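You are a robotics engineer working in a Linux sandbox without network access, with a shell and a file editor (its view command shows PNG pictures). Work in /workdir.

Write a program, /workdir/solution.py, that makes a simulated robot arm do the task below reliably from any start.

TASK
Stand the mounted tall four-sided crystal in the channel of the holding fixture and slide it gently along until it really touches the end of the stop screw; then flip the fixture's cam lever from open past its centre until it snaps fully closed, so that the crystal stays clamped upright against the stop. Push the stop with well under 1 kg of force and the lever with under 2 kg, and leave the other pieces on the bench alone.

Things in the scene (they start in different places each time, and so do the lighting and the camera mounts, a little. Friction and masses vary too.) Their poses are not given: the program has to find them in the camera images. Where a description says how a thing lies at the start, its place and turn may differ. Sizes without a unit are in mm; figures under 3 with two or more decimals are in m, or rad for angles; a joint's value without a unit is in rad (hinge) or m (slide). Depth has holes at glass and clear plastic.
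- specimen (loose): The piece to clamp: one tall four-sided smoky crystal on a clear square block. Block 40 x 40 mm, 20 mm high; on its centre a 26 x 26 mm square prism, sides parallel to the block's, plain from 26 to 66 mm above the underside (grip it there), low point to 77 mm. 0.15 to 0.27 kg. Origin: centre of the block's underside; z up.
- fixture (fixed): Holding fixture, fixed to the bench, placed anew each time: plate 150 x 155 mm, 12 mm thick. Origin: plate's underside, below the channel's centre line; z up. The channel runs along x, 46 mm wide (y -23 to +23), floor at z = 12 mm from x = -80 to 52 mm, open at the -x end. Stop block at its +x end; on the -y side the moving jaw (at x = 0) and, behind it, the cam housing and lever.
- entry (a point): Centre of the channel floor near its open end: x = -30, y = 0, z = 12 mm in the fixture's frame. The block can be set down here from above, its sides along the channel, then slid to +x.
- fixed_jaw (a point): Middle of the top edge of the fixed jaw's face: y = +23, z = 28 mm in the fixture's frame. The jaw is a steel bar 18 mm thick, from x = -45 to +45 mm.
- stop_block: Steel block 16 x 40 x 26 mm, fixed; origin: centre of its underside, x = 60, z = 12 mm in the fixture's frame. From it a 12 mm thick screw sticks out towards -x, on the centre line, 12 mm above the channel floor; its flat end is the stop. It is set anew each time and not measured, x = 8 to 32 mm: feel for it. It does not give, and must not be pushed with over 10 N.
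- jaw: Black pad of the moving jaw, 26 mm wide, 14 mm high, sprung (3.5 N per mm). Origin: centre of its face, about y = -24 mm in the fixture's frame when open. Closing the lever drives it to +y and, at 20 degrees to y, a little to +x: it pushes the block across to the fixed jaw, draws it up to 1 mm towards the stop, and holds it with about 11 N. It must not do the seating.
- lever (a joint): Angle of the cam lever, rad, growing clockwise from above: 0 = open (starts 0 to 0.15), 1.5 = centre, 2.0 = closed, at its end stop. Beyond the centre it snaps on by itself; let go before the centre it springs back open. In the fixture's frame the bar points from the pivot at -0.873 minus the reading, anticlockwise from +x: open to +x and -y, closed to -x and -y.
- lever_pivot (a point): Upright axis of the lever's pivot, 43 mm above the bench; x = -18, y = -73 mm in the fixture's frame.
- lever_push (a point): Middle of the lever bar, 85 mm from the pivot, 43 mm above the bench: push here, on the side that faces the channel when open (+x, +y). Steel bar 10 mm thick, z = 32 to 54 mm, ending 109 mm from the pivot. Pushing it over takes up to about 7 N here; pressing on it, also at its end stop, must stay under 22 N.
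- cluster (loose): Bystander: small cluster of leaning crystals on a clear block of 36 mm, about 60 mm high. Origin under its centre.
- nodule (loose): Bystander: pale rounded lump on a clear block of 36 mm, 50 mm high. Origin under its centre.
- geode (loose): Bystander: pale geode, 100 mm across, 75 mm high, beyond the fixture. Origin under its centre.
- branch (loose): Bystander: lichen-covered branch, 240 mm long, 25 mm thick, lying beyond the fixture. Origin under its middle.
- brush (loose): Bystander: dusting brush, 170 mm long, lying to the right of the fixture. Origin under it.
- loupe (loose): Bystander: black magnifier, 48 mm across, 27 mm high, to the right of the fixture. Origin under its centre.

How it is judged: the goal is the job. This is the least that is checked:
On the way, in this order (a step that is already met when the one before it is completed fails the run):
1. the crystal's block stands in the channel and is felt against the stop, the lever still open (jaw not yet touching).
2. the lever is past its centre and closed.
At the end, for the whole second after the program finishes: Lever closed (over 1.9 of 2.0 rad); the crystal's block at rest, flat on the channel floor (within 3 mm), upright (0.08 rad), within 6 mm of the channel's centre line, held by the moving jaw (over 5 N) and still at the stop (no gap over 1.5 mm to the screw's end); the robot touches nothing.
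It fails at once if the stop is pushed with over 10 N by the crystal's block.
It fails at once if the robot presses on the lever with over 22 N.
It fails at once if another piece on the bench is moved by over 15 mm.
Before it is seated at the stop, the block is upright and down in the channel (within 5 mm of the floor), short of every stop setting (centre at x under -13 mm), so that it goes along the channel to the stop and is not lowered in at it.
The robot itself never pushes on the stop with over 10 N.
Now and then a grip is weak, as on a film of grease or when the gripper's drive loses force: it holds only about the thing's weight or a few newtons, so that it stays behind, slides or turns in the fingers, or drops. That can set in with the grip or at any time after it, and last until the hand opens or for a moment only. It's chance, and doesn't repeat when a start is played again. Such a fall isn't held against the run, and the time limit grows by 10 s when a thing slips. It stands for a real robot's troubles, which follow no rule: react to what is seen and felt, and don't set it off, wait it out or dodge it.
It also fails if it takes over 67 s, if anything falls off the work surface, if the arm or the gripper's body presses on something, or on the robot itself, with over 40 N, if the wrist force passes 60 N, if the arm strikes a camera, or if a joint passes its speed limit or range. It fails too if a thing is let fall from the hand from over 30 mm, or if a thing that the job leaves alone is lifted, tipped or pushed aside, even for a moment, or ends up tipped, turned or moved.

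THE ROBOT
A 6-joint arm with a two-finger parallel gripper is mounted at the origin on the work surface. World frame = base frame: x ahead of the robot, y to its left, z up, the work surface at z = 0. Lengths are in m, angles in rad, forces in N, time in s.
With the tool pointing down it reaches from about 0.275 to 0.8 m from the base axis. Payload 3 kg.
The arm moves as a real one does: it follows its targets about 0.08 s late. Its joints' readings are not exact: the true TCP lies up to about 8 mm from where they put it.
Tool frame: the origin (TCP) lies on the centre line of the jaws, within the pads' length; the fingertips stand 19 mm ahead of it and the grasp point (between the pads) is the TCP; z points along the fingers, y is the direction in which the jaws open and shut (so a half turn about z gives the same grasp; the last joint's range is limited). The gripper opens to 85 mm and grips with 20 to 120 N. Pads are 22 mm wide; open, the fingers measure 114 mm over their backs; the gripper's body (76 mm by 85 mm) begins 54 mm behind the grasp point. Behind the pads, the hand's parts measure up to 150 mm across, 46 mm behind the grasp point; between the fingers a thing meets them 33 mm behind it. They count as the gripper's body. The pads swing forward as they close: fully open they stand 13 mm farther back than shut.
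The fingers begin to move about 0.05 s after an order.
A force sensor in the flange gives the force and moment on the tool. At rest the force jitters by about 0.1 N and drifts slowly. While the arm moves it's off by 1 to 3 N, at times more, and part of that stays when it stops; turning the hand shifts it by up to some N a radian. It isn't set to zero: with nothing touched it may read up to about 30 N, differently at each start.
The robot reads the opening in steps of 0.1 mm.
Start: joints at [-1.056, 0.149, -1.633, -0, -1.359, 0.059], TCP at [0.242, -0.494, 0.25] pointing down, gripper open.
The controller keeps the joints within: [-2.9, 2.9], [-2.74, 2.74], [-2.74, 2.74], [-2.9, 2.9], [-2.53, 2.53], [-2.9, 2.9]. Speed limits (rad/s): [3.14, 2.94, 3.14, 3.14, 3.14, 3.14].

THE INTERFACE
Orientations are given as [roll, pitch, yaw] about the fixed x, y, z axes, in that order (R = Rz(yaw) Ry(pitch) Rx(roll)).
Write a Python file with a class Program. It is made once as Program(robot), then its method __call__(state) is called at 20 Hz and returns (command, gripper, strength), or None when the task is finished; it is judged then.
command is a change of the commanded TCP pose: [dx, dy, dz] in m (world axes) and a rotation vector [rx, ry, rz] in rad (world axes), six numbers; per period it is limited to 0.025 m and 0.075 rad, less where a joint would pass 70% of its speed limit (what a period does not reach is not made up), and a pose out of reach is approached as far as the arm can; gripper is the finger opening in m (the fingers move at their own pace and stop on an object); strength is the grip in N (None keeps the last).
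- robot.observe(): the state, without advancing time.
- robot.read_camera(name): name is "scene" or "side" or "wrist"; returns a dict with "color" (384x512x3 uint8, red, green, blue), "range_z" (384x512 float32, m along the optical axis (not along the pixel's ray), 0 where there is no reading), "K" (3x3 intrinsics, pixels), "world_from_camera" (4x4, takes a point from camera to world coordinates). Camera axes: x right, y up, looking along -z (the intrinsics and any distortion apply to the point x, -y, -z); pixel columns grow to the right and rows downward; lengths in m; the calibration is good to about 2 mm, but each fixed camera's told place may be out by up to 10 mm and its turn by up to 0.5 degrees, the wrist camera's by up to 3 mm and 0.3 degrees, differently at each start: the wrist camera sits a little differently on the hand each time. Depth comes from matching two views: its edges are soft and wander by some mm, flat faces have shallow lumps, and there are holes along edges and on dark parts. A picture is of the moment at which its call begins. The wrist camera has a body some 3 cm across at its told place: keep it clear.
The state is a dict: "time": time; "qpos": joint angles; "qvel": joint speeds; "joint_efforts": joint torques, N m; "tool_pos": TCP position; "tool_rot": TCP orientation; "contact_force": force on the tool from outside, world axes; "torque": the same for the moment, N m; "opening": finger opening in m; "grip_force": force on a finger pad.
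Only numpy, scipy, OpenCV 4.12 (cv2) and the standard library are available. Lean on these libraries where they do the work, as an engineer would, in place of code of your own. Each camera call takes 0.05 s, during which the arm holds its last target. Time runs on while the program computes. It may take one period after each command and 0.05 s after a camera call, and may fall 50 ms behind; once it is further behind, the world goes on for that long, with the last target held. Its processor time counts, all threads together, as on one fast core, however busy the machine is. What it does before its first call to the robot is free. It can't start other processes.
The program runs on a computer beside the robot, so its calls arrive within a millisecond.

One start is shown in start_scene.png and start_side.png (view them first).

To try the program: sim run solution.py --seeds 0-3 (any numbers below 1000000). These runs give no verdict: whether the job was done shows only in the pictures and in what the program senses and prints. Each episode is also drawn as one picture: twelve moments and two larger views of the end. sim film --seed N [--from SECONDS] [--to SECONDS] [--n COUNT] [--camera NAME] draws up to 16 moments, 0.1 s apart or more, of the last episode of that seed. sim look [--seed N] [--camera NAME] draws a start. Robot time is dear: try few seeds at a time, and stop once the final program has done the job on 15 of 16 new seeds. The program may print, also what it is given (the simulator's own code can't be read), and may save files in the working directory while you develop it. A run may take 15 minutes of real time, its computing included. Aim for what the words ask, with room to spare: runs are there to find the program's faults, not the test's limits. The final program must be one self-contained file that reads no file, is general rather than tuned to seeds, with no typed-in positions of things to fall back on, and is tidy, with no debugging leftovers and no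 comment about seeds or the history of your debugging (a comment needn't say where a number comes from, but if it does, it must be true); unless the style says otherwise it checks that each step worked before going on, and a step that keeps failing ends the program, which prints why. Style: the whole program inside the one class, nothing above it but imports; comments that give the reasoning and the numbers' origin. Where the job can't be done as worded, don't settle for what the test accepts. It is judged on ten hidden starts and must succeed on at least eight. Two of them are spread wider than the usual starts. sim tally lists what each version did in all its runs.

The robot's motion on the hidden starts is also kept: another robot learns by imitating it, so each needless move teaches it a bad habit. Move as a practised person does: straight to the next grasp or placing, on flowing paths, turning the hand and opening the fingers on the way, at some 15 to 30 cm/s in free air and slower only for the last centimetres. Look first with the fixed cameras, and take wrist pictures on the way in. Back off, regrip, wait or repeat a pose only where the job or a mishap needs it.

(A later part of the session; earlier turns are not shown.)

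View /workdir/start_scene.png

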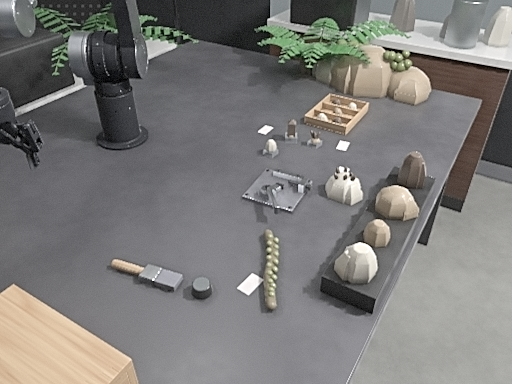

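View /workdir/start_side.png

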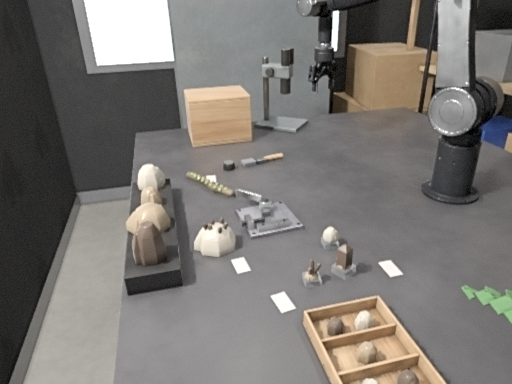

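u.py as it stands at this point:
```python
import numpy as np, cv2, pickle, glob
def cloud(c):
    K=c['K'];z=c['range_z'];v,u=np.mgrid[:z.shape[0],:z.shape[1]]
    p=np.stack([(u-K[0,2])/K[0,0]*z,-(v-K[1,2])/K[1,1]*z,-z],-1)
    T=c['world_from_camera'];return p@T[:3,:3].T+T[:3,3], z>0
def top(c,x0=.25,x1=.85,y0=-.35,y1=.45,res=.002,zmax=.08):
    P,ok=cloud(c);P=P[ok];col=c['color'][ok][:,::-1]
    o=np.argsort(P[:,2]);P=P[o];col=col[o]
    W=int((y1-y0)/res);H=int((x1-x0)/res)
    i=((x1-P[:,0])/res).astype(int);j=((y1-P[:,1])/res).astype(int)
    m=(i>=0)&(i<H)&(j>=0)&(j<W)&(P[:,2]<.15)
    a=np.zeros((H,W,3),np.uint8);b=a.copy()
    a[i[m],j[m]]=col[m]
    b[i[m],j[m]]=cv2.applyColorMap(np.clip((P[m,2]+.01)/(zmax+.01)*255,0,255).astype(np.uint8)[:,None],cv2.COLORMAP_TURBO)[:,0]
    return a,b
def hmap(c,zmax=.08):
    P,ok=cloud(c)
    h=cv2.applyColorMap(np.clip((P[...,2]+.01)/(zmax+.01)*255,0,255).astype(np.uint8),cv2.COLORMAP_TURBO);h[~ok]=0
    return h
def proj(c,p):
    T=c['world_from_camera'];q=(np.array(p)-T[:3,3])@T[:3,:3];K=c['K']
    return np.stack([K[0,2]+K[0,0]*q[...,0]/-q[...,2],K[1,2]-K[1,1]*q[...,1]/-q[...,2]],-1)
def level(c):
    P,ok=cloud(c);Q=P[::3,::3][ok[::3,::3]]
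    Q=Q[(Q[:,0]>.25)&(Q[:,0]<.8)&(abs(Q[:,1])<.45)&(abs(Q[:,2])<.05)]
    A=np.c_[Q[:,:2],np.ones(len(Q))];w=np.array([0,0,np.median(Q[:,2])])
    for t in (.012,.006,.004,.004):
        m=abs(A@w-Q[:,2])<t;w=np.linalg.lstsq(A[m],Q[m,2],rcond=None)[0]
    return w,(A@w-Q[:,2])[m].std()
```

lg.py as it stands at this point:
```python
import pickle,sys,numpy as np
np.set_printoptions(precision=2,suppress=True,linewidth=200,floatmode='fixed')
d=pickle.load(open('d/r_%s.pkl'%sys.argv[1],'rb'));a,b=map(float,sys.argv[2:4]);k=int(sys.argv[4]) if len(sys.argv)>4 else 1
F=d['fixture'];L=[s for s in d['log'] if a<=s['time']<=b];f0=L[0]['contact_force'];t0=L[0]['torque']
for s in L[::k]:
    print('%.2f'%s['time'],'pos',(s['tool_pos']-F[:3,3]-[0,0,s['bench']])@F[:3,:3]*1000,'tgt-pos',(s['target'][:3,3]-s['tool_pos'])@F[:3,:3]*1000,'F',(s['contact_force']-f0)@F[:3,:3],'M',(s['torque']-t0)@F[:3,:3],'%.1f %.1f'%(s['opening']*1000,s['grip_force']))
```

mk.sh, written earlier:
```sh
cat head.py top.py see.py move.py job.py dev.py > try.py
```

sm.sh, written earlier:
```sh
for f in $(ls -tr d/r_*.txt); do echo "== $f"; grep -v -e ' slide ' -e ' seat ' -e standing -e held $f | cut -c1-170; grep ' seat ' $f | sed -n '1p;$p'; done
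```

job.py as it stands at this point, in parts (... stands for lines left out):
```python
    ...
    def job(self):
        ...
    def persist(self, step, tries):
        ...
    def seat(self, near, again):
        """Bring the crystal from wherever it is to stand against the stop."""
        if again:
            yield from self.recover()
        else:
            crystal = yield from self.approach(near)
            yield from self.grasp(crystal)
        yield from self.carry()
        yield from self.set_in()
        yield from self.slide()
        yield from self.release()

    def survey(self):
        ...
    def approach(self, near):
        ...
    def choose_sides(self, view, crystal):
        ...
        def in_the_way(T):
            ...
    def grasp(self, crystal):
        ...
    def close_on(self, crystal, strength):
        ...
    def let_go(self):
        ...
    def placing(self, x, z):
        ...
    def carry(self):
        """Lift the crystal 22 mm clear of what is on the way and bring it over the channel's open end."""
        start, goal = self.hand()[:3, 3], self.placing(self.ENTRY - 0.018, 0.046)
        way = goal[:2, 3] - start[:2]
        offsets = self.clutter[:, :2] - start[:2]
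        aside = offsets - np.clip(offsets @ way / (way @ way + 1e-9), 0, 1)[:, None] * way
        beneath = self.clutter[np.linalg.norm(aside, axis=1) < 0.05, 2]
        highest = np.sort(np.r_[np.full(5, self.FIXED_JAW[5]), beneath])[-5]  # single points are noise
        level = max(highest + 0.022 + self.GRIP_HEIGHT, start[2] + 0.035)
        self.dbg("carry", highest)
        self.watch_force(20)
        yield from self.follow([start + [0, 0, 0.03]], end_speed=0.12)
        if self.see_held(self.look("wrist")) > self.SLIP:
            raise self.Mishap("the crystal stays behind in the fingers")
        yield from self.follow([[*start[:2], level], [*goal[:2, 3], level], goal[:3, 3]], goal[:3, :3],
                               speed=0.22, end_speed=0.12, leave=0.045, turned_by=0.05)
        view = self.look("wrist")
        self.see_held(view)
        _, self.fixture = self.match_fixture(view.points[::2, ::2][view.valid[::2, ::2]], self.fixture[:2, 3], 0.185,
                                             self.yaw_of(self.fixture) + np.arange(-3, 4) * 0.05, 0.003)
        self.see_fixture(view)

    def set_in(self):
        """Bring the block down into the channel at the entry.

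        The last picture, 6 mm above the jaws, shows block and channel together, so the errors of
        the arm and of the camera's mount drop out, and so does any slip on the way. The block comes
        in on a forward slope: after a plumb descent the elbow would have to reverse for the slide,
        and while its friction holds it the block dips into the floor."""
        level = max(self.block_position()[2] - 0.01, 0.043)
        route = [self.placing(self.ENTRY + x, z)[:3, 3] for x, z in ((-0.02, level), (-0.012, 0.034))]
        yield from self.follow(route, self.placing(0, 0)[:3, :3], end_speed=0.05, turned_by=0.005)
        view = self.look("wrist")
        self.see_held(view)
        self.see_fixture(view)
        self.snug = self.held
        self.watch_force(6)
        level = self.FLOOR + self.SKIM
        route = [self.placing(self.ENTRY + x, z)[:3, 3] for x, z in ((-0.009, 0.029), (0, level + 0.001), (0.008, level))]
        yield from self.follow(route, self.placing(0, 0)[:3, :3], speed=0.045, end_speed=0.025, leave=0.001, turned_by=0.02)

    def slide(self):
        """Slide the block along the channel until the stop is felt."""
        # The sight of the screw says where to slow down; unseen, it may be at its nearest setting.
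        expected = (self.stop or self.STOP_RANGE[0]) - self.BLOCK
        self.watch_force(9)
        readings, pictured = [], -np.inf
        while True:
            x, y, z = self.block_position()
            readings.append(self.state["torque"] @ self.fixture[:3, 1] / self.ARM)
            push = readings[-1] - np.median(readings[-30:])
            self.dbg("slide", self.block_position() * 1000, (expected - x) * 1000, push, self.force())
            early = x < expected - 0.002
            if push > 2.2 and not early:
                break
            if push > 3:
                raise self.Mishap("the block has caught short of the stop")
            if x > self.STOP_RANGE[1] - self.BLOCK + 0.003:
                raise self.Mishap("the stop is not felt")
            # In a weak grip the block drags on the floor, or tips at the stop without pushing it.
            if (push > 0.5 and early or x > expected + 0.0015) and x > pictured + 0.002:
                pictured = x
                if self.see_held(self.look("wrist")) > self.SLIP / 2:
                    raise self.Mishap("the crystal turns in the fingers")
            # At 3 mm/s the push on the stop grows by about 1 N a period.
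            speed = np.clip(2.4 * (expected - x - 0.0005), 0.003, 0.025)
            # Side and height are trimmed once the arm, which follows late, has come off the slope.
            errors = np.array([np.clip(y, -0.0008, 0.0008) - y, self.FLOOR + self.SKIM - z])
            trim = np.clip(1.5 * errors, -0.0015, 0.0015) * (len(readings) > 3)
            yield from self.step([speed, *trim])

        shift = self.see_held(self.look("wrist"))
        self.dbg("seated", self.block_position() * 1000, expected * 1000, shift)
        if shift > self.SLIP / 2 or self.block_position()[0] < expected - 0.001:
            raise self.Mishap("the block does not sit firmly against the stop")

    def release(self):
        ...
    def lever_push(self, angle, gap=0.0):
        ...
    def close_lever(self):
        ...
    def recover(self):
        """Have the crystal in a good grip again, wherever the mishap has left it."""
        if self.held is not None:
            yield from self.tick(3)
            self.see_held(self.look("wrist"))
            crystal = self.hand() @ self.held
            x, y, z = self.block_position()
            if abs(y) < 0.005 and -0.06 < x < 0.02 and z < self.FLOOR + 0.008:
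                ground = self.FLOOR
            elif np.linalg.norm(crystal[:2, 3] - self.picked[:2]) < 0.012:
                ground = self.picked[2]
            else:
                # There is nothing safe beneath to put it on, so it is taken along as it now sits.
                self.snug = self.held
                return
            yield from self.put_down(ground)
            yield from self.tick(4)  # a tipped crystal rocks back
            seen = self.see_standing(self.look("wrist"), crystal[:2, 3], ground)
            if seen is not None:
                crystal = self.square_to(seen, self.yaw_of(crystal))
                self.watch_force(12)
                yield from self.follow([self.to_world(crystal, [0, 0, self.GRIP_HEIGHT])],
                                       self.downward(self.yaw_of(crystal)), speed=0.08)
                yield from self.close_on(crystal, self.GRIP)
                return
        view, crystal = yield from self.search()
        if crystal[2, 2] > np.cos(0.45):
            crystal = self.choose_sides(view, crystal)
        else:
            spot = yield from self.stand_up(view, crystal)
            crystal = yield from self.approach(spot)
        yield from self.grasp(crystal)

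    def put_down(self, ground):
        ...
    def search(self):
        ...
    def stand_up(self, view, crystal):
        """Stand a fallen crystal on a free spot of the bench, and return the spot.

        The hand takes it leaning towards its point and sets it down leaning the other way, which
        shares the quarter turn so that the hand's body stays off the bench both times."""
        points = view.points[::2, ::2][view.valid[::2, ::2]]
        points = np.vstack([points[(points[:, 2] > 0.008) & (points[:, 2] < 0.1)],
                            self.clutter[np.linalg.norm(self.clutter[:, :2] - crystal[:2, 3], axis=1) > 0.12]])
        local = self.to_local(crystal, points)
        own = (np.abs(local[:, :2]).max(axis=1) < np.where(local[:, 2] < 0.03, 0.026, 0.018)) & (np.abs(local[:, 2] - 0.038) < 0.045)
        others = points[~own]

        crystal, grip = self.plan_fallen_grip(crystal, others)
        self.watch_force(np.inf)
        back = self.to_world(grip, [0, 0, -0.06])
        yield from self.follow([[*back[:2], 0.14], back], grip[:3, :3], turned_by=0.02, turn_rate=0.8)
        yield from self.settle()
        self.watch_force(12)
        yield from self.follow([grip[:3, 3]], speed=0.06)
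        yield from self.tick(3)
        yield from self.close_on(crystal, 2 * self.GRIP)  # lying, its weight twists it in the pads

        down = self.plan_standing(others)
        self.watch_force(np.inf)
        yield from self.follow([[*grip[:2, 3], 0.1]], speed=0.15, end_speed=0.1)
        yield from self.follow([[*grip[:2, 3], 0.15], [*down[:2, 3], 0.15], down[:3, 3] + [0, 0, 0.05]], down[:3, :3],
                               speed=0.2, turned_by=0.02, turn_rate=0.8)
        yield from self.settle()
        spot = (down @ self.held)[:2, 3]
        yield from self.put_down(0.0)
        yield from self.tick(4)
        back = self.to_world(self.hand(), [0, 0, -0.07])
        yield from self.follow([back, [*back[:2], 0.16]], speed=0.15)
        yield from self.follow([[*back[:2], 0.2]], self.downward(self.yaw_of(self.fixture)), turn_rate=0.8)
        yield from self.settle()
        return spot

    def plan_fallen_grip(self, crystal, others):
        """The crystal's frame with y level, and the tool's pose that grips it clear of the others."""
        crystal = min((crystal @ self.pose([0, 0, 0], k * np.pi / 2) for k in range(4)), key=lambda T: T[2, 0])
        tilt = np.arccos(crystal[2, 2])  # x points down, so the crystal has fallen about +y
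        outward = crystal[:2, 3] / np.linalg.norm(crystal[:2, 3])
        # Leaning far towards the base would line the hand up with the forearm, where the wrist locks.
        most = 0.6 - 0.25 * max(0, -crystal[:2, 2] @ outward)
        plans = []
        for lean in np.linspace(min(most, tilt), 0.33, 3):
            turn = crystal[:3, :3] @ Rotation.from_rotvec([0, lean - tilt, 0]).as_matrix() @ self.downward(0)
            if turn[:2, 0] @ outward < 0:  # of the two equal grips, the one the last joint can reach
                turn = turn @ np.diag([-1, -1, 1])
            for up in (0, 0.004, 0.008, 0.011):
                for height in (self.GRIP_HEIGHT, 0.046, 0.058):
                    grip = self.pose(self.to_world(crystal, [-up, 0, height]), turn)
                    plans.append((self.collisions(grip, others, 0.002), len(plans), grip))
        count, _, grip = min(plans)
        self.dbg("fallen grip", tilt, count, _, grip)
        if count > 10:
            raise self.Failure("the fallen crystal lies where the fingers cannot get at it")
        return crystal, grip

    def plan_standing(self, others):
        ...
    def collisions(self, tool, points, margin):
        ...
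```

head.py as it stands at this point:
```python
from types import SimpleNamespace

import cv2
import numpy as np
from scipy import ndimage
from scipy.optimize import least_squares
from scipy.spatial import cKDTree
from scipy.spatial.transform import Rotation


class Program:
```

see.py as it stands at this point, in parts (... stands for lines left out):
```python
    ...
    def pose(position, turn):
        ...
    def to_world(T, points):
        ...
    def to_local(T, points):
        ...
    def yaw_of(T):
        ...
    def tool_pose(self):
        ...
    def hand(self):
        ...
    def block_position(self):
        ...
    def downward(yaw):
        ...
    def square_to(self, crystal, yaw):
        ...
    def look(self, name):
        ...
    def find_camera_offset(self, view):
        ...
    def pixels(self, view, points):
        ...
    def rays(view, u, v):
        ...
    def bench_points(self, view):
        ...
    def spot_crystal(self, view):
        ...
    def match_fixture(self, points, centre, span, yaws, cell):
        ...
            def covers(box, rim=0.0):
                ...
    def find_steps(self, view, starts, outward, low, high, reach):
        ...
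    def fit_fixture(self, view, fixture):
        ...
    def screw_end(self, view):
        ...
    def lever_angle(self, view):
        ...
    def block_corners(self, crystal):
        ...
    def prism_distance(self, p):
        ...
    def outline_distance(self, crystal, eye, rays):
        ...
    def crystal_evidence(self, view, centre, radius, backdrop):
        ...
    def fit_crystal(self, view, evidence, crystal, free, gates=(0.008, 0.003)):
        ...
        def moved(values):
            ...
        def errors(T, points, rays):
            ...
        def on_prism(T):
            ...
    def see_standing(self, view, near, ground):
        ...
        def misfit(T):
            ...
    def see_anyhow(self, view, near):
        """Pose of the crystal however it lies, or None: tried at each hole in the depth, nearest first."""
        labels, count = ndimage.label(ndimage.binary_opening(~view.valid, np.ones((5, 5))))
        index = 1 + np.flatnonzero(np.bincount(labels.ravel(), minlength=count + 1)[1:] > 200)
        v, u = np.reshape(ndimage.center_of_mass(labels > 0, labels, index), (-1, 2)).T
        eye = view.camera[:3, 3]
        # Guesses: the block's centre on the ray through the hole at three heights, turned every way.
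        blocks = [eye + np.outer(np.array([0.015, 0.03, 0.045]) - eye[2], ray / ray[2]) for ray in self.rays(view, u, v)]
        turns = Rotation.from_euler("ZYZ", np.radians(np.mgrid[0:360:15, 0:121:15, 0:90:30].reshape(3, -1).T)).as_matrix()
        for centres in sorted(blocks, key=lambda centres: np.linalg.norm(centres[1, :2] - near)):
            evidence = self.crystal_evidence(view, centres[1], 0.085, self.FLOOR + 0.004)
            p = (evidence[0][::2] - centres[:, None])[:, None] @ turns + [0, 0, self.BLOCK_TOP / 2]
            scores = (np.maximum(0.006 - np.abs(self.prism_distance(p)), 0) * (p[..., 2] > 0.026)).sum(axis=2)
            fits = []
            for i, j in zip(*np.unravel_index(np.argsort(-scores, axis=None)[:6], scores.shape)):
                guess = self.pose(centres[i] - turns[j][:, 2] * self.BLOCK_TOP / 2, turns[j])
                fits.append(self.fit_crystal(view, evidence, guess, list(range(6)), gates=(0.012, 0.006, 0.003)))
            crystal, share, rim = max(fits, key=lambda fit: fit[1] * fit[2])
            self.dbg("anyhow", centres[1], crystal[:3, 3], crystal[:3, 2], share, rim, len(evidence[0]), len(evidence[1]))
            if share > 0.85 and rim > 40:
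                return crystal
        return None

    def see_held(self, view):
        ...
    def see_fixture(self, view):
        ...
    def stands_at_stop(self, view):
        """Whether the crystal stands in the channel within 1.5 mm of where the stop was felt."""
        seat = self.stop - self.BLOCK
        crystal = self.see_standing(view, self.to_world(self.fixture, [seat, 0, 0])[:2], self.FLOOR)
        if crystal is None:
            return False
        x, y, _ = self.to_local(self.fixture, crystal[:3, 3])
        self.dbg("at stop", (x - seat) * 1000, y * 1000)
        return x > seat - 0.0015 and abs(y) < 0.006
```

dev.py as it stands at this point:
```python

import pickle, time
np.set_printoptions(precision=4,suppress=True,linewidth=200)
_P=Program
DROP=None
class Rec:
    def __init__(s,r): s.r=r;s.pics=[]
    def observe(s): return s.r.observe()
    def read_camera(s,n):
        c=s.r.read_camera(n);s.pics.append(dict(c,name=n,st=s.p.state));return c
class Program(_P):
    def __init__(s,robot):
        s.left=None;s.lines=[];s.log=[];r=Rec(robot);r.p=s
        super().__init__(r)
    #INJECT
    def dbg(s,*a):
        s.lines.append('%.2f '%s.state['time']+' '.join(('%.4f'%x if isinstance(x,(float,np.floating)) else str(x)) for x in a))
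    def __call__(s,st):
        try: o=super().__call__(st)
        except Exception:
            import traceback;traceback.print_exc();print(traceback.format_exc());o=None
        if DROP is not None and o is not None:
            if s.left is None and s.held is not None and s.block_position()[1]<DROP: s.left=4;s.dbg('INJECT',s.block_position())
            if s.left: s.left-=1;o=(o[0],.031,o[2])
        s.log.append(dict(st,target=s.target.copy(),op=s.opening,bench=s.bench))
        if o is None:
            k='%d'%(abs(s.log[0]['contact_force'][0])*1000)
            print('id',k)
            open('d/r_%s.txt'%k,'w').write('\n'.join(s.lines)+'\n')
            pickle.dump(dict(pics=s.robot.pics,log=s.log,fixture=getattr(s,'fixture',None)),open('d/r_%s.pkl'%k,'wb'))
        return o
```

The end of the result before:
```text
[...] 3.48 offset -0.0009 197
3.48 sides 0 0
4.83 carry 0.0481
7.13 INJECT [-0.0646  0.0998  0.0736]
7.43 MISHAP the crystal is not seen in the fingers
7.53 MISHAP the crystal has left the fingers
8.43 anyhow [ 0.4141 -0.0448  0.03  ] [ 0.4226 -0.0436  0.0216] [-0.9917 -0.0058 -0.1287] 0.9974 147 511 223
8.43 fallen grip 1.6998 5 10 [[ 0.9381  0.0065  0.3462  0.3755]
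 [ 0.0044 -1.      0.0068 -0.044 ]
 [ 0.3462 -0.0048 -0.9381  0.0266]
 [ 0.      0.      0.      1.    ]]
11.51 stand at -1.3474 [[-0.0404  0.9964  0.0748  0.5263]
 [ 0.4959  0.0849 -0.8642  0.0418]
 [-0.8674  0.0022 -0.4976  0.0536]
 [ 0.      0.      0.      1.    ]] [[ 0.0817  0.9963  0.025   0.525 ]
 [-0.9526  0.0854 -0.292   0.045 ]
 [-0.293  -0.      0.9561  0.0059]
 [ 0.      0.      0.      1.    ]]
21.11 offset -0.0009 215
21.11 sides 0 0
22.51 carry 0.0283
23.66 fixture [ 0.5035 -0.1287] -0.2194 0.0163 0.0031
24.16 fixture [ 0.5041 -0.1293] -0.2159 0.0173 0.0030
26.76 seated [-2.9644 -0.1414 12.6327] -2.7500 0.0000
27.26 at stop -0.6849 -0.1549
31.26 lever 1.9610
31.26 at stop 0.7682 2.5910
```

```bash
cd /workdir; grep -B12 'turns in' d/r_4117.txt | cut -c1-120; cat > t4.py <<'E'
from u import *
exec(open('try.py').read())
for f in glob.glob('d/r_*.pkl'):
    d=pickle.load(open(f,'rb'))
    class R:
        q=[]
        def read_camera(s,n): return s.q.pop(0)
        def observe(s): return s.q[0]['st'] if s.q else d['log'][0]
    r=R();p=_P(r);p.dbg=lambda *a:None;p.fixture=F=d['fixture'];print(f)
    r.q=d['pics'][2:3];p.find_camera_offset(p.look('wrist'))
    for c in d['pics'][-4:]:
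        r.q=[c];v=p.look('wrist');T=p.fit_fixture(v,F);cr=p.see_standing(v,F[:2,3],.012)
        if cr is None or T is None: print(T is None,cr is None, T is not None and p.to_local(F,T[:3,3])*1000);continue
        print(round(c['st']['time'],2),'fix shift',p.to_local(F,T[:3,3])*1000,round(p.yaw_of(T)-p.yaw_of(F),4),'old',p.to_local(F,cr[:3,3])*1000,'new',p.to_local(T,cr[:3,3])*1000)
E
python3 t4.py
```

```text
26.16 slide [ 4.8743 -0.2495 13.223 ] -0.1243 0.0366 [0.0814 0.2771 0.5871]
26.21 slide [ 5.031  -0.2479 13.2281] -0.2810 0.0224 [0.2122 0.2059 0.7681]
26.26 slide [ 5.1488 -0.2424 13.2134] -0.3988 0.5239 [-0.0013  0.6656  0.8971]
26.31 slide [ 5.1982 -0.242  13.1952] -0.4482 0.5519 [-0.14    0.4084  0.8851]
26.36 slide [ 5.303  -0.2322 13.1779] -0.5530 0.5868 [-0.2331  0.524   1.0768]
26.41 slide [ 5.4774 -0.2379 13.1736] -0.7274 0.6140 [-0.2404  0.6354  0.7703]
26.46 slide [ 5.6575 -0.24   13.1863] -0.9075 0.5938 [-0.0873  0.5526  0.928 ]
26.51 slide [ 5.838  -0.2463 13.1959] -1.0880 0.6158 [-0.2983  0.5704  1.0869]
26.56 slide [ 6.0204 -0.2486 13.2022] -1.2704 0.6372 [-0.4557  0.5478  0.9655]
26.61 slide [ 6.194  -0.2447 13.2147] -1.4440 1.1221 [-0.9732  0.6795  1.7997]
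26.66 slide [ 6.4014 -0.2525 13.2551] -1.6514 1.4596 [-1.1815  0.7606  2.7651]
26.66 held [-0.0006  0.0001  0.0528] 0.0227 1.0000 94
26.66 MISHAP the crystal turns in the fingers
d/r_4117.pkl
False True [ 0.043  -0.0561  0.    ]
31.76 fix shift [0.4727 0.9874 0.    ] -0.0068 old [ 4.9154  0.2702 12.    ] new [ 4.4475 -0.687  12.    ]
32.26 fix shift [0.5285 0.836  0.    ] -0.0091 old [ 4.2472  0.1368 12.    ] new [ 3.7249 -0.6654 12.    ]
36.21 fix shift [ 1.096  -0.9008  0.    ] -0.0059 old [ 5.7331  2.4526 12.    ] new [ 4.6172  3.3808 12.    ]
d/r_2822.pkl
False True [-0.0031  0.0761  0.    ]
26.76 fix shift [0.6143 1.1137 0.    ] -0.0054 old [-3.2658 -0.0665 12.    ] new [-3.8736 -1.2013 12.    ]
27.26 fix shift [0.3025 0.9555 0.    ] -0.0044 old [-3.6492 -0.078  12.    ] new [-3.9471 -1.0508 12.    ]
31.26 fix shift [ 1.0147 -0.5152  0.    ] -0.0032 old [-2.1963  2.6679 12.    ] new [-3.2212  3.1728 12.    ]
d/r_9683.pkl
False True [0.007  0.0441 0.    ]
25.77 fix shift [0.382 1.084 0.   ] -0.0064 old [-1.7087  0.2223 12.    ] new [-2.0851 -0.875  12.    ]
26.27 fix shift [0.3022 0.8608 0.    ] -0.009 old [-2.1797  0.6395 12.    ] new [-2.4798 -0.2435 12.    ]
30.23 fix shift [ 0.9729 -0.5999  0.    ] -0.0062 old [-1.2896  2.5891 12.    ] new [-2.2823  3.1748 12.    ]
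d/r_237.pkl
False True [ 0.0085 -0.0118  0.    ]
16.98 fix shift [0.4132 1.0785 0.    ] -0.0058 old [-3.9328  0.0408 12.    ] new [-4.3398 -1.063  12.    ]
17.48 fix shift [0.4162 0.9624 0.    ] -0.0045 old [-4.3265 -0.0309 12.    ] new [-4.7382 -1.0146 12.    ]
21.43 fix shift [ 1.2178 -0.5819  0.    ] -0.0013 old [-2.7897  2.6737 12.    ] new [-4.0116  3.2505 12.    ]
```

```bash
cd /workdir; python3 lg.py 4117 26.6 28.1; python3 lg.py 237 12.6 13.7; python3 lg.py 2822 26.4 27.2
```

```text
26.61 pos [ 5.02 -0.25 65.75] tgt-pos [ 0.32  0.30 -0.54] F [0.00 0.00 0.00] M [0.00 0.00 0.00] 25.6 27.8
26.66 pos [ 5.22 -0.26 65.25] tgt-pos [ 0.12  0.30 -0.58] F [-0.21  0.08  0.97] M [ 0.02  0.07 -0.01] 25.6 27.8
26.76 pos [ 5.53 -0.25 65.30] tgt-pos [-0.19  0.30 -0.63] F [-0.63  0.15  1.26] M [0.04 0.09 0.01] 25.6 27.9
26.81 pos [ 5.53 -0.25 65.28] tgt-pos [-0.19  0.30 -0.61] F [-0.74 -0.26  1.53] M [0.04 0.11 0.00] 25.6 27.9
26.86 pos [ 5.54 -0.24 65.29] tgt-pos [-0.20  0.29 -0.63] F [-0.67  0.17  1.38] M [ 0.04  0.11 -0.01] 25.6 27.9
26.96 pos [ 5.54 -0.25 65.29] tgt-pos [-0.20  0.30 -0.63] F [-0.73  0.15  1.35] M [ 0.03  0.11 -0.01] 25.6 27.9
27.01 pos [ 5.57 -0.26 65.29] tgt-pos [-0.23  0.31 -0.62] F [ 0.92 -0.21  0.41] M [-0.01 -0.22 -0.01] 31.5 0.0
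27.06 pos [ 5.58 -0.25 65.30] tgt-pos [-0.24  0.30 -0.63] F [ 1.07 -0.03  0.71] M [-0.01 -0.22 -0.01] 38.9 0.0
27.11 pos [ 5.58 -0.25 65.30] tgt-pos [-0.24  0.29 -0.63] F [ 1.38 -0.17  0.62] M [-0.02 -0.23 -0.01] 45.4 0.0
27.16 pos [ 5.59 -0.25 65.31] tgt-pos [-0.25  0.30 -0.64] F [ 1.04 -0.24  0.47] M [-0.02 -0.22 -0.01] 46.0 0.0
27.21 pos [ 5.59 -0.25 65.31] tgt-pos [-1.00  0.06 -1.31] F [ 1.16 -0.13  0.59] M [-0.01 -0.23 -0.01] 46.0 0.0
27.31 pos [ 5.58 -0.25 65.31] tgt-pos [-0.99  0.07 -1.31] F [ 0.58 -0.02  0.88] M [-0.01 -0.23 -0.01] 46.0 0.0
27.36 pos [ 5.58 -0.26 65.32] tgt-pos [-0.99  0.07 -1.32] F [ 0.97 -0.23  0.55] M [-0.02 -0.23 -0.01] 46.0 0.0
27.41 pos [ 5.59 -0.26 65.32] tgt-pos [-1.00  0.07 -1.32] F [ 1.03 -0.03  0.33] M [-0.01 -0.23 -0.01] 40.1 0.0
27.46 pos [ 5.58 -0.26 65.31] tgt-pos [-0.99  0.07 -1.31] F [ 1.11 -0.10  0.84] M [-0.01 -0.23 -0.01] 32.7 0.0
27.51 pos [ 5.60 -0.25 65.36] tgt-pos [-1.01  0.07 -1.36] F [-1.19  2.56 16.09] M [ 0.43 -0.01 -0.01] 25.7 25.2
27.56 pos [ 5.66 -0.24 65.37] tgt-pos [-1.02  0.06  0.38] F [2.91 0.83 4.77] M [ 0.10 -0.58 -0.00] 25.7 23.7
27.61 pos [ 5.66 -0.24 65.37] tgt-pos [-0.89  0.05  3.88] F [2.95 0.53 4.91] M [ 0.12 -0.59  0.01] 25.7 23.7
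27.66 pos [ 5.45 -0.24 65.37] tgt-pos [-0.51  0.04  9.12] F [ 6.18 -0.41  5.22] M [-0.02 -1.13  0.01] 25.7 24.0
27.71 pos [ 3.94 -0.12 65.51] tgt-pos [ 1.25 -0.09 15.98] F [ 2.60  0.08 -1.95] M [-0.03 -0.34 -0.03] 25.7 23.0
27.76 pos [ 1.77  0.06 67.27] tgt-pos [ 3.71 -0.29 22.72] F [ 1.67  0.07 -3.17] M [-0.01 -0.20 -0.02] 25.7 22.9
27.81 pos [ 0.90  0.13 72.26] tgt-pos [ 4.75 -0.37 24.45] F [ 1.06 -0.11 -3.19] M [-0.02 -0.18 -0.01] 25.7 22.9
27.91 pos [ 3.56 -0.09 87.28] tgt-pos [ 2.13 -0.15 14.39] F [ 1.14 -0.18 -1.61] M [-0.02 -0.25 -0.02] 25.7 23.0
27.96 pos [ 5.18 -0.22 92.96] tgt-pos [-0.24 -0.02 11.93] F [ 0.72 -0.61 -2.07] M [-0.03 -0.30 -0.01] 25.7 23.0
28.01 pos [ 5.49 -0.25 98.41] tgt-pos [-4.21  0.02  8.66] F [ 1.46 -0.31 -1.91] M [-0.03 -0.26 -0.00] 25.7 23.0
28.06 pos [  5.06  -0.22 103.11] tgt-pos [-9.69 -0.00  5.27] F [ 1.34 -0.50 -1.72] M [-0.04 -0.27 -0.02] 25.7 23.0
12.62 pos [-16.41   5.10  86.04] tgt-pos [ 4.77 -1.34 -8.52] F [0.00 0.00 0.00] M [0.00 0.00 0.00] 46.0 0.0
12.68 pos [-15.23   5.11  82.01] tgt-pos [ 4.81 -2.06 -6.86] F [-0.12 -1.06  0.02] M [-0.04 -0.03  0.03] 46.0 0.0
12.72 pos [-14.16   5.16  77.39] tgt-pos [ 4.99 -2.84 -4.70] F [ 0.38 -1.94 -1.03] M [-0.07 -0.03  0.02] 46.0 0.0
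12.78 pos [-13.17   4.46  74.05] tgt-pos [ 5.46 -2.99 -4.20] F [ 0.21 -1.11 -1.20] M [-0.12 -0.02  0.02] 46.0 0.0
12.82 pos [-11.82   3.27  72.36] tgt-pos [ 5.87 -2.82 -5.93] F [ 0.07 -2.04 -0.75] M [-0.19  0.01  0.01] 46.0 0.0
12.88 pos [-9.83  2.10 71.45] tgt-pos [ 4.46 -1.99 -6.16] F [ 0.41 -2.90 -0.97] M [-0.25 -0.02  0.01] 46.0 0.0
12.93 pos [-7.51  0.88 69.90] tgt-pos [ 2.74 -1.12 -5.76] F [ 0.81 -3.39 -2.16] M [-0.34 -0.04  0.02] 46.0 0.0
12.97 pos [-5.79 -0.60 67.97] tgt-pos [ 1.09  0.33 -3.97] F [ 1.01 -3.75 -1.86] M [-0.33 -0.05  0.03] 46.0 0.0
13.03 pos [-5.20 -2.32 66.11] tgt-pos [ 0.50  2.04 -2.11] F [ 1.16 -3.78 -2.47] M [-0.35 -0.05  0.02] 46.0 0.0
13.07 pos [-5.27 -2.87 64.70] tgt-pos [ 0.56  2.60 -0.70] F [-0.18 -2.46 -2.24] M [-0.31 -0.01  0.02] 46.0 0.0
13.12 pos [-5.08 -2.86 64.43] tgt-pos [ 0.37  2.58 -0.43] F [ 0.15 -2.32 -2.32] M [-0.29 -0.02  0.02] 40.1 0.0
13.18 pos [-4.91 -2.83 64.44] tgt-pos [ 0.20  2.55 -0.44] F [ 0.12 -2.30 -1.92] M [-0.31 -0.02  0.02] 32.7 0.0
13.22 pos [-4.83 -2.49 64.41] tgt-pos [ 0.13  2.22 -0.41] F [-1.45 -5.30 13.30] M [-0.72  0.18  0.01] 25.7 25.7
13.28 pos [-4.71 -2.39 64.41] tgt-pos [0.01 1.99 1.34] F [-0.94 -3.00  3.45] M [-0.50  0.25  0.02] 25.7 24.2
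13.32 pos [-4.71 -2.39 64.41] tgt-pos [0.01 1.75 4.83] F [-0.89 -2.88  3.81] M [-0.51  0.22  0.02] 25.7 24.2
13.38 pos [-4.71 -2.39 64.41] tgt-pos [-0.00  1.39 10.06] F [-0.91 -2.85  3.66] M [-0.49  0.24  0.02] 25.7 24.2
13.43 pos [-4.79 -2.37 64.57] tgt-pos [ 0.08  0.88 16.89] F [ 0.14 -2.27 -4.90] M [-0.31 -0.04  0.02] 25.7 23.2
13.47 pos [-5.72 -2.34 66.72] tgt-pos [ 1.01  0.27 23.03] F [ 0.25 -2.95 -5.00] M [-0.30 -0.04  0.03] 25.7 23.2
13.53 pos [-6.91 -2.31 71.89] tgt-pos [ 2.20 -0.05 23.61] F [ 0.80 -4.11 -5.00] M [-0.29 -0.00  0.02] 25.7 23.2
13.62 pos [-5.54 -2.02 87.32] tgt-pos [ 0.83 -0.40 12.53] F [ 0.56 -2.20 -1.76] M [-0.28 -0.02  0.02] 25.7 23.2
13.68 pos [-4.10 -2.04 92.83] tgt-pos [-1.83 -0.35  9.78] F [ 0.95 -1.90 -3.94] M [-0.31 -0.08  0.01] 25.7 23.2
26.41 pos [-4.62 -0.04 64.74] tgt-pos [ 0.22  0.15 -0.58] F [0.00 0.00 0.00] M [0.00 0.00 0.00] 25.7 28.1
26.46 pos [-4.47 -0.04 64.72] tgt-pos [ 0.23  0.15 -0.57] F [-0.37  0.07 -0.39] M [-0.00 -0.01 -0.00] 25.7 28.1
26.51 pos [-4.32 -0.04 64.72] tgt-pos [ 0.23  0.16 -0.57] F [-0.23  0.25 -0.01] M [-0.01  0.00  0.01] 25.7 28.1
26.56 pos [-4.17 -0.05 64.71] tgt-pos [ 0.23  0.16 -0.57] F [-0.25  0.09 -0.27] M [-0.01  0.04  0.01] 25.7 28.1
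26.61 pos [-4.16 -0.05 64.67] tgt-pos [ 0.37  0.16 -0.54] F [-0.77  0.26  0.23] M [0.00 0.15 0.01] 25.7 28.1
26.66 pos [-4.12 -0.05 64.64] tgt-pos [ 0.48  0.16 -0.50] F [-1.42  0.38  0.71] M [-0.00  0.30  0.00] 25.7 28.1
26.71 pos [-4.10 -0.06 64.59] tgt-pos [ 0.61  0.17 -0.45] F [-2.20  0.32  0.78] M [0.01 0.40 0.00] 25.7 28.1
26.76 pos [-4.07 -0.05 64.08] tgt-pos [ 0.58  0.17 -0.42] F [-3.23  0.04  1.21] M [ 0.02  0.56 -0.00] 25.7 28.2
26.86 pos [-4.04 -0.06 64.02] tgt-pos [ 0.55  0.18 -0.36] F [-4.50  0.48  2.18] M [0.03 0.80 0.00] 25.7 28.3
26.91 pos [-3.71 -0.06 64.20] tgt-pos [0.21 0.17 1.21] F [-0.24 -0.33  2.17] M [ 0.01 -0.01  0.01] 31.6 0.0
26.96 pos [-3.35 -0.05 64.46] tgt-pos [-0.14  0.16  4.45] F [-0.52 -0.34  2.47] M [ 0.00 -0.02 -0.01] 39.0 0.0
27.01 pos [-3.06 -0.05 64.71] tgt-pos [-0.43  0.16  9.45] F [-0.55 -0.16  2.17] M [ 0.01 -0.05 -0.01] 45.4 0.0
27.06 pos [-3.60 -0.06 65.24] tgt-pos [ 0.11  0.17 15.91] F [-0.07 -0.42  2.02] M [ 0.01 -0.02  0.00] 46.0 0.0
27.11 pos [-4.82 -0.09 67.65] tgt-pos [ 1.33  0.20 22.26] F [0.29 0.33 0.75] M [-0.00  0.01  0.01] 46.0 0.0
27.16 pos [-5.57 -0.10 73.04] tgt-pos [ 2.08  0.22 27.37] F [0.08 0.17 1.75] M [-0.00  0.00  0.01] 46.0 0.0
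```

```bash
cd /workdir; cat > t5.py <<'E'
from u import *
exec(open('try.py').read())
for f in sorted(glob.glob('d/r_*.pkl')):
    d=pickle.load(open(f,'rb'))
    class R:
        q=[]
        def read_camera(s,n): return s.q.pop(0)
        def observe(s): return s.q[0]['st'] if s.q else d['log'][0]
    r=R();p=_P(r);p.dbg=lambda *a:None;r.q=d['pics'][:2];near=p.survey();F=d['fixture']
    W=[]
    for c in d['pics'][2:7]:
        r.q=[c];v=p.look('wrist');P=v.points[v.valid];q=p.to_local(v.tool,P)
        P=P[(P[:,2]>.015)&(P[:,2]<.085)&(np.hypot(q[:,0],q[:,1])>.07)];W.append(P)
    W=np.vstack(W);q=p.to_local(F,W);W=W[(np.linalg.norm(W[:,:2]-near,axis=1)>.045)&((abs(q[:,0])>.1)|(q[:,1]>.06))&(q[:,1]>-.02)]
    out=[];U=W[(W[:,2]>.042)&(W[:,0]<.7)&(W[:,1]<.4)]
    while len(U)>20:
        k=U[U[:,2].argmax()];m=np.linalg.norm(U[:,:2]-k[:2],axis=1)<.05
        C=p.clutter[np.linalg.norm(p.clutter[:,:2]-k[:2],axis=1)<.04,2]
        if m.sum()>20 and len(C)>5: out.append((round(float(np.sort(U[m,2])[-5])*1000),round(float(np.sort(C)[-5])*1000)))
        U=U[~m]
    best=(9,0)
    for s in d['log']:
        if s['op']==0 and .023<s['opening']<.028 and s['time']<8:
            T=p.pose(s['tool_pos']-[0,0,s['bench']],Rotation.from_euler('xyz',s['tool_rot']).as_matrix());q=p.to_local(T,W)
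            e=np.linalg.norm(np.maximum(abs(q-[0,0,.042])-[.02,.02,.01],0),axis=1);best=min(best,(round(np.sort(e)[3]*1000,1)/1000,round(s['time'],2)))
    print(f,'heights wrist/fixed',out,'min clearance',best)
E
python3 t5.py
```

```text
d/r_237.pkl heights wrist/fixed [(69, 50), (75, 33), (61, 45), (72, 8), (48, 48)] min clearance (np.float64(0.0), 6.83)
d/r_2822.pkl heights wrist/fixed [(52, 48), (50, 43)] min clearance (np.float64(0.010199999999999999), 5.78)
d/r_4117.pkl heights wrist/fixed [(73, 11), (80, 14), (72, 45), (52, 49)] min clearance (np.float64(0.0047), 5.83)
d/r_9683.pkl heights wrist/fixed [(79, 47), (52, 48)] min clearance (np.float64(0.0), 5.38)
```

```bash
cd /workdir; sed -i 's/P=v.points\[v.valid\];q=/hm=cv2.dilate(((v.points[...,2]>v.tool[2,3]-.06)\&v.valid\&(c["range_z"]<.185)).astype(np.uint8),np.ones((15,15)))>0;P=v.points[v.valid\&~hm];q=/' t5.py; python3 t5.py
```

```text
d/r_237.pkl heights wrist/fixed [(51, 50)] min clearance (np.float64(0.0592), 6.62)
d/r_2822.pkl heights wrist/fixed [(52, 48), (50, 43)] min clearance (np.float64(0.0213), 6.23)
d/r_4117.pkl heights wrist/fixed [(50, 46), (52, 49)] min clearance (np.float64(0.0214), 5.97)
d/r_9683.pkl heights wrist/fixed [(55, 47), (52, 48)] min clearance (np.float64(0.0501), 4.38)
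```

```bash
cd /workdir; python3 - <<'E'
def rep(f,a,b):
    s=open(f).read();assert s.count(a)==1,(f,a,s.count(a));open(f,'w').write(s.replace(a,b))
rep('job.py','''# single points are noise
''','''# single points are noise
        if highest > 0.04:  # the fixed cameras blur about 10 mm off the tops of the slim mounts
            highest += 0.01
''')
rep('job.py','tries=6','tries=8')
rep('job.py','''            yield from self.tick(3)
            self.see_held''','''            yield from self.tick(5)
            self.see_held''')
rep('job.py','''speed=0.08)
                yield from self.close_on''','''speed=0.08)
                yield from self.tick(3)
                yield from self.close_on''')
rep('job.py','''        yield from self.set_in()
        yield from self.slide()''','''        free = yield from self.set_in()
        yield from self.slide(free)''')
rep('job.py','"""Bring the block down into the channel at the entry.\n','"""Bring the block down into the channel at the entry; returns the push reading in free air.\n')
rep('job.py','''        self.watch_force(6)
''','''        self.watch_force(6)
        free = self.push_reading()
''')
rep('job.py','''leave=0.001, turned_by=0.02)
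''','''leave=0.001, turned_by=0.02)
        return free
''')
rep('job.py','def slide(self)','def slide(self, free)')
rep('job.py','readings, pictured = [], -np.inf\n        while True:','readings, pictured = [free] * 10, -np.inf\n        for period in count():')
rep('job.py','''            readings.append(self.state["torque"] @ self.fixture[:3, 1] / self.ARM)
            push = readings[-1] - np.median(readings[-30:])
''','''            readings.append(self.push_reading())
            push = readings[-1] - np.median(readings[-30:])  # against the recent past, since it drifts
''')
rep('job.py','(len(readings) > 3)','(period > 2)')
rep('job.py','push > 0.5 and','push > 0.4 and')
rep('job.py','push > 2.2 and','push > 2 and')
rep('head.py','from types','from itertools import count\nfrom types')
rep('job.py','''        count, _, grip = min(plans)
        self.dbg("fallen grip", tilt, count, _, grip)
        if count > 10:''','''        hits, _, grip = min(plans)
        self.dbg("fallen grip", tilt, hits, _, grip)
        if hits > 10:''')
rep('see.py','labels, count = ndimage','labels, _ = ndimage')
rep('see.py','np.bincount(labels.ravel(), minlength=count + 1)','np.bincount(labels.ravel())')
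open('helpers.py','a').write('''    def push_reading(self):
        """How hard the block pushes along the channel, plus the sensor's offset."""
        return self.state["torque"] @ self.fixture[:3, 1] / self.ARM

''')
rep('see.py','''stands in the channel within 1.5 mm of where the stop was felt."""''','''stands in the channel where the stop was felt."""''')
rep('see.py','''        return x > seat - 0.0015''','''        # A picture from the rising hand reads about 0.7 mm short, so this allows a gap of 1.3 mm.
        return x > seat - 0.002''')
rep('dev.py','(o[0],.031,o[2])','(o[0],.038,o[2])')
E
sh mk.sh; rm d/r_*; for a in "0.055 11" "0.035 12" "0.012 13"; do set -- $a; sed "s/^DROP=None/DROP=$1/" try.py > inj.py; sim run inj.py --seeds $2; done; sh sm.sh
```

```text
seed 11: ran (11.17 s, 0.47 s of it while the program computed)
  peaks (forces smoothed over 0.04 s; joint_speed as a share of its limit): {'wrist_N': 8.59, 'joint_speed': 0.45}
  printed:
    6.1 s: the crystal has left the fingers.
    Stopped: the crystal is lost.
    id 6281
seed 11 drawn, picture: /workdir/pics/film_29_11.png
1 run
seed 12: ran (9.9 s, 0.35 s of it while the program computed)
  peaks (forces smoothed over 0.04 s; joint_speed as a share of its limit): {'wrist_N': 4.82, 'joint_speed': 0.41}
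  printed:
    7.2 s: the crystal is not seen in the fingers.
    7.3 s: the crystal has left the fingers.
    Stopped: the fallen crystal lies where the fingers cannot get at it.
    id 3595
seed 12 drawn, picture: /workdir/pics/film_30_12.png
1 run
seed 13: ran (28.58 s, 0.13 s of it while the program computed)
  peaks (forces smoothed over 0.04 s; joint_speed as a share of its limit): {'wrist_N': 9.18, 'joint_speed': 0.28}
  printed:
    4.9 s: the crystal stays behind in the fingers.
    12.9 s: the crystal turns in the fingers.
    14.9 s: the crystal turns in the fingers.
    16.9 s: the crystal stays behind in the fingers.
    The crystal is clamped against the stop.
    id 2268
seed 13 drawn, picture: /workdir/pics/film_31_13.png
1 run
== d/r_6281.txt
0.05 survey 0.4323 [(np.float64(0.5952091000296853), array([0.5527, 0.1274], dtype=float32)), (np.float64(0.7660784927698282), array([0.5324, 0.1079], dtype=float32))]
2.73 offset 0.0019 278
2.73 sides 0 3
4.48 carry 0.0545
5.63 INJECT [-0.0285  0.0523  0.0794]
5.73 fixture [ 0.5253 -0.0018] -0.2501 0.0127 0.0035
6.08 MISHAP the crystal has left the fingers
7.08 anyhow [ 0.4353 -0.0317  0.03  ] [ 0.4256 -0.0291  0.0228] [ 0.8182 -0.4456  0.3634] 0.3456 69 433 247
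8.27 anyhow [ 0.4387 -0.0354  0.03  ] [ 0.4263 -0.0283  0.0629] [ 0.7308 -0.5663 -0.381 ] 0.3106 101 402 190
9.73 anyhow [0.6201 0.1299 0.03  ] [0.6135 0.1374 0.0458] [ 0.8921  0.3099 -0.3288] 0.5432 73 508 151
== d/r_3595.txt
0.05 survey 0.6003 [(np.float64(0.43451830597571384), array([0.3644, 0.2279], dtype=float32)), (np.float64(0.5091000633580344), array([0.3651, 0.2386], dtype=float32))]
2.93 offset 0.0010 265
2.93 sides 0 3
4.58 carry 0.0376
6.73 fixture [ 0.6038 -0.0829] 0.0319 0.0177 0.0071
6.83 INJECT [-0.0574  0.0337  0.0609]
7.18 MISHAP the crystal is not seen in the fingers
7.28 MISHAP the crystal has left the fingers
8.33 anyhow [ 0.4988 -0.0969  0.03  ] [ 0.5028 -0.0878  0.0257] [-0.5057 -0.847  -0.1642] 1.0000 128 573 148
8.33 fallen grip 1.7358 104 19 [[ 0.4271  0.8272  0.3651  0.4776]
 [ 0.8089 -0.53    0.2546 -0.1271]
 [ 0.4041  0.1866 -0.8955  0.0259]
 [ 0.      0.      0.      1.    ]]
== d/r_2268.txt
0.05 survey 0.5906 [(np.float64(0.582235255411693), array([0.4377, 0.3193], dtype=float32)), (np.float64(1.0528840783616187), array([0.4434, 0.3031], dtype=float32))]
3.28 offset 0.0026 272
3.28 sides 1 0
4.68 carry 0.0380
4.93 MISHAP the crystal stays behind in the fingers
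6.83 carry 0.0380
9.08 fixture [ 0.5735 -0.0764] 0.0646 0.0158 0.0070
9.38 INJECT [-0.0512  0.0092  0.0585]
9.53 fixture [ 0.5743 -0.0762] 0.0613 0.0158 0.0072
12.93 MISHAP the crystal turns in the fingers
13.23 carry 0.0321
13.73 fixture [ 0.574  -0.0753] 0.0633 0.0158 0.0078
14.18 fixture [ 0.5742 -0.0759] 0.0642 0.0158 0.0074
14.93 MISHAP the crystal turns in the fingers
16.63 carry 0.0300
16.88 MISHAP the crystal stays behind in the fingers
19.03 carry 0.0300
19.33 fixture [ 0.5744 -0.0758] 0.0587 0.0158 0.0073
19.78 fixture [ 0.5742 -0.0762] 0.0620 0.0152 0.0072
22.73 seated [-3.5757  0.0275 12.7573] -4.7500 0.0000
23.23 at stop -0.7361 0.3077
27.23 lever 1.9528
27.23 at stop 0.6087 2.2037
```

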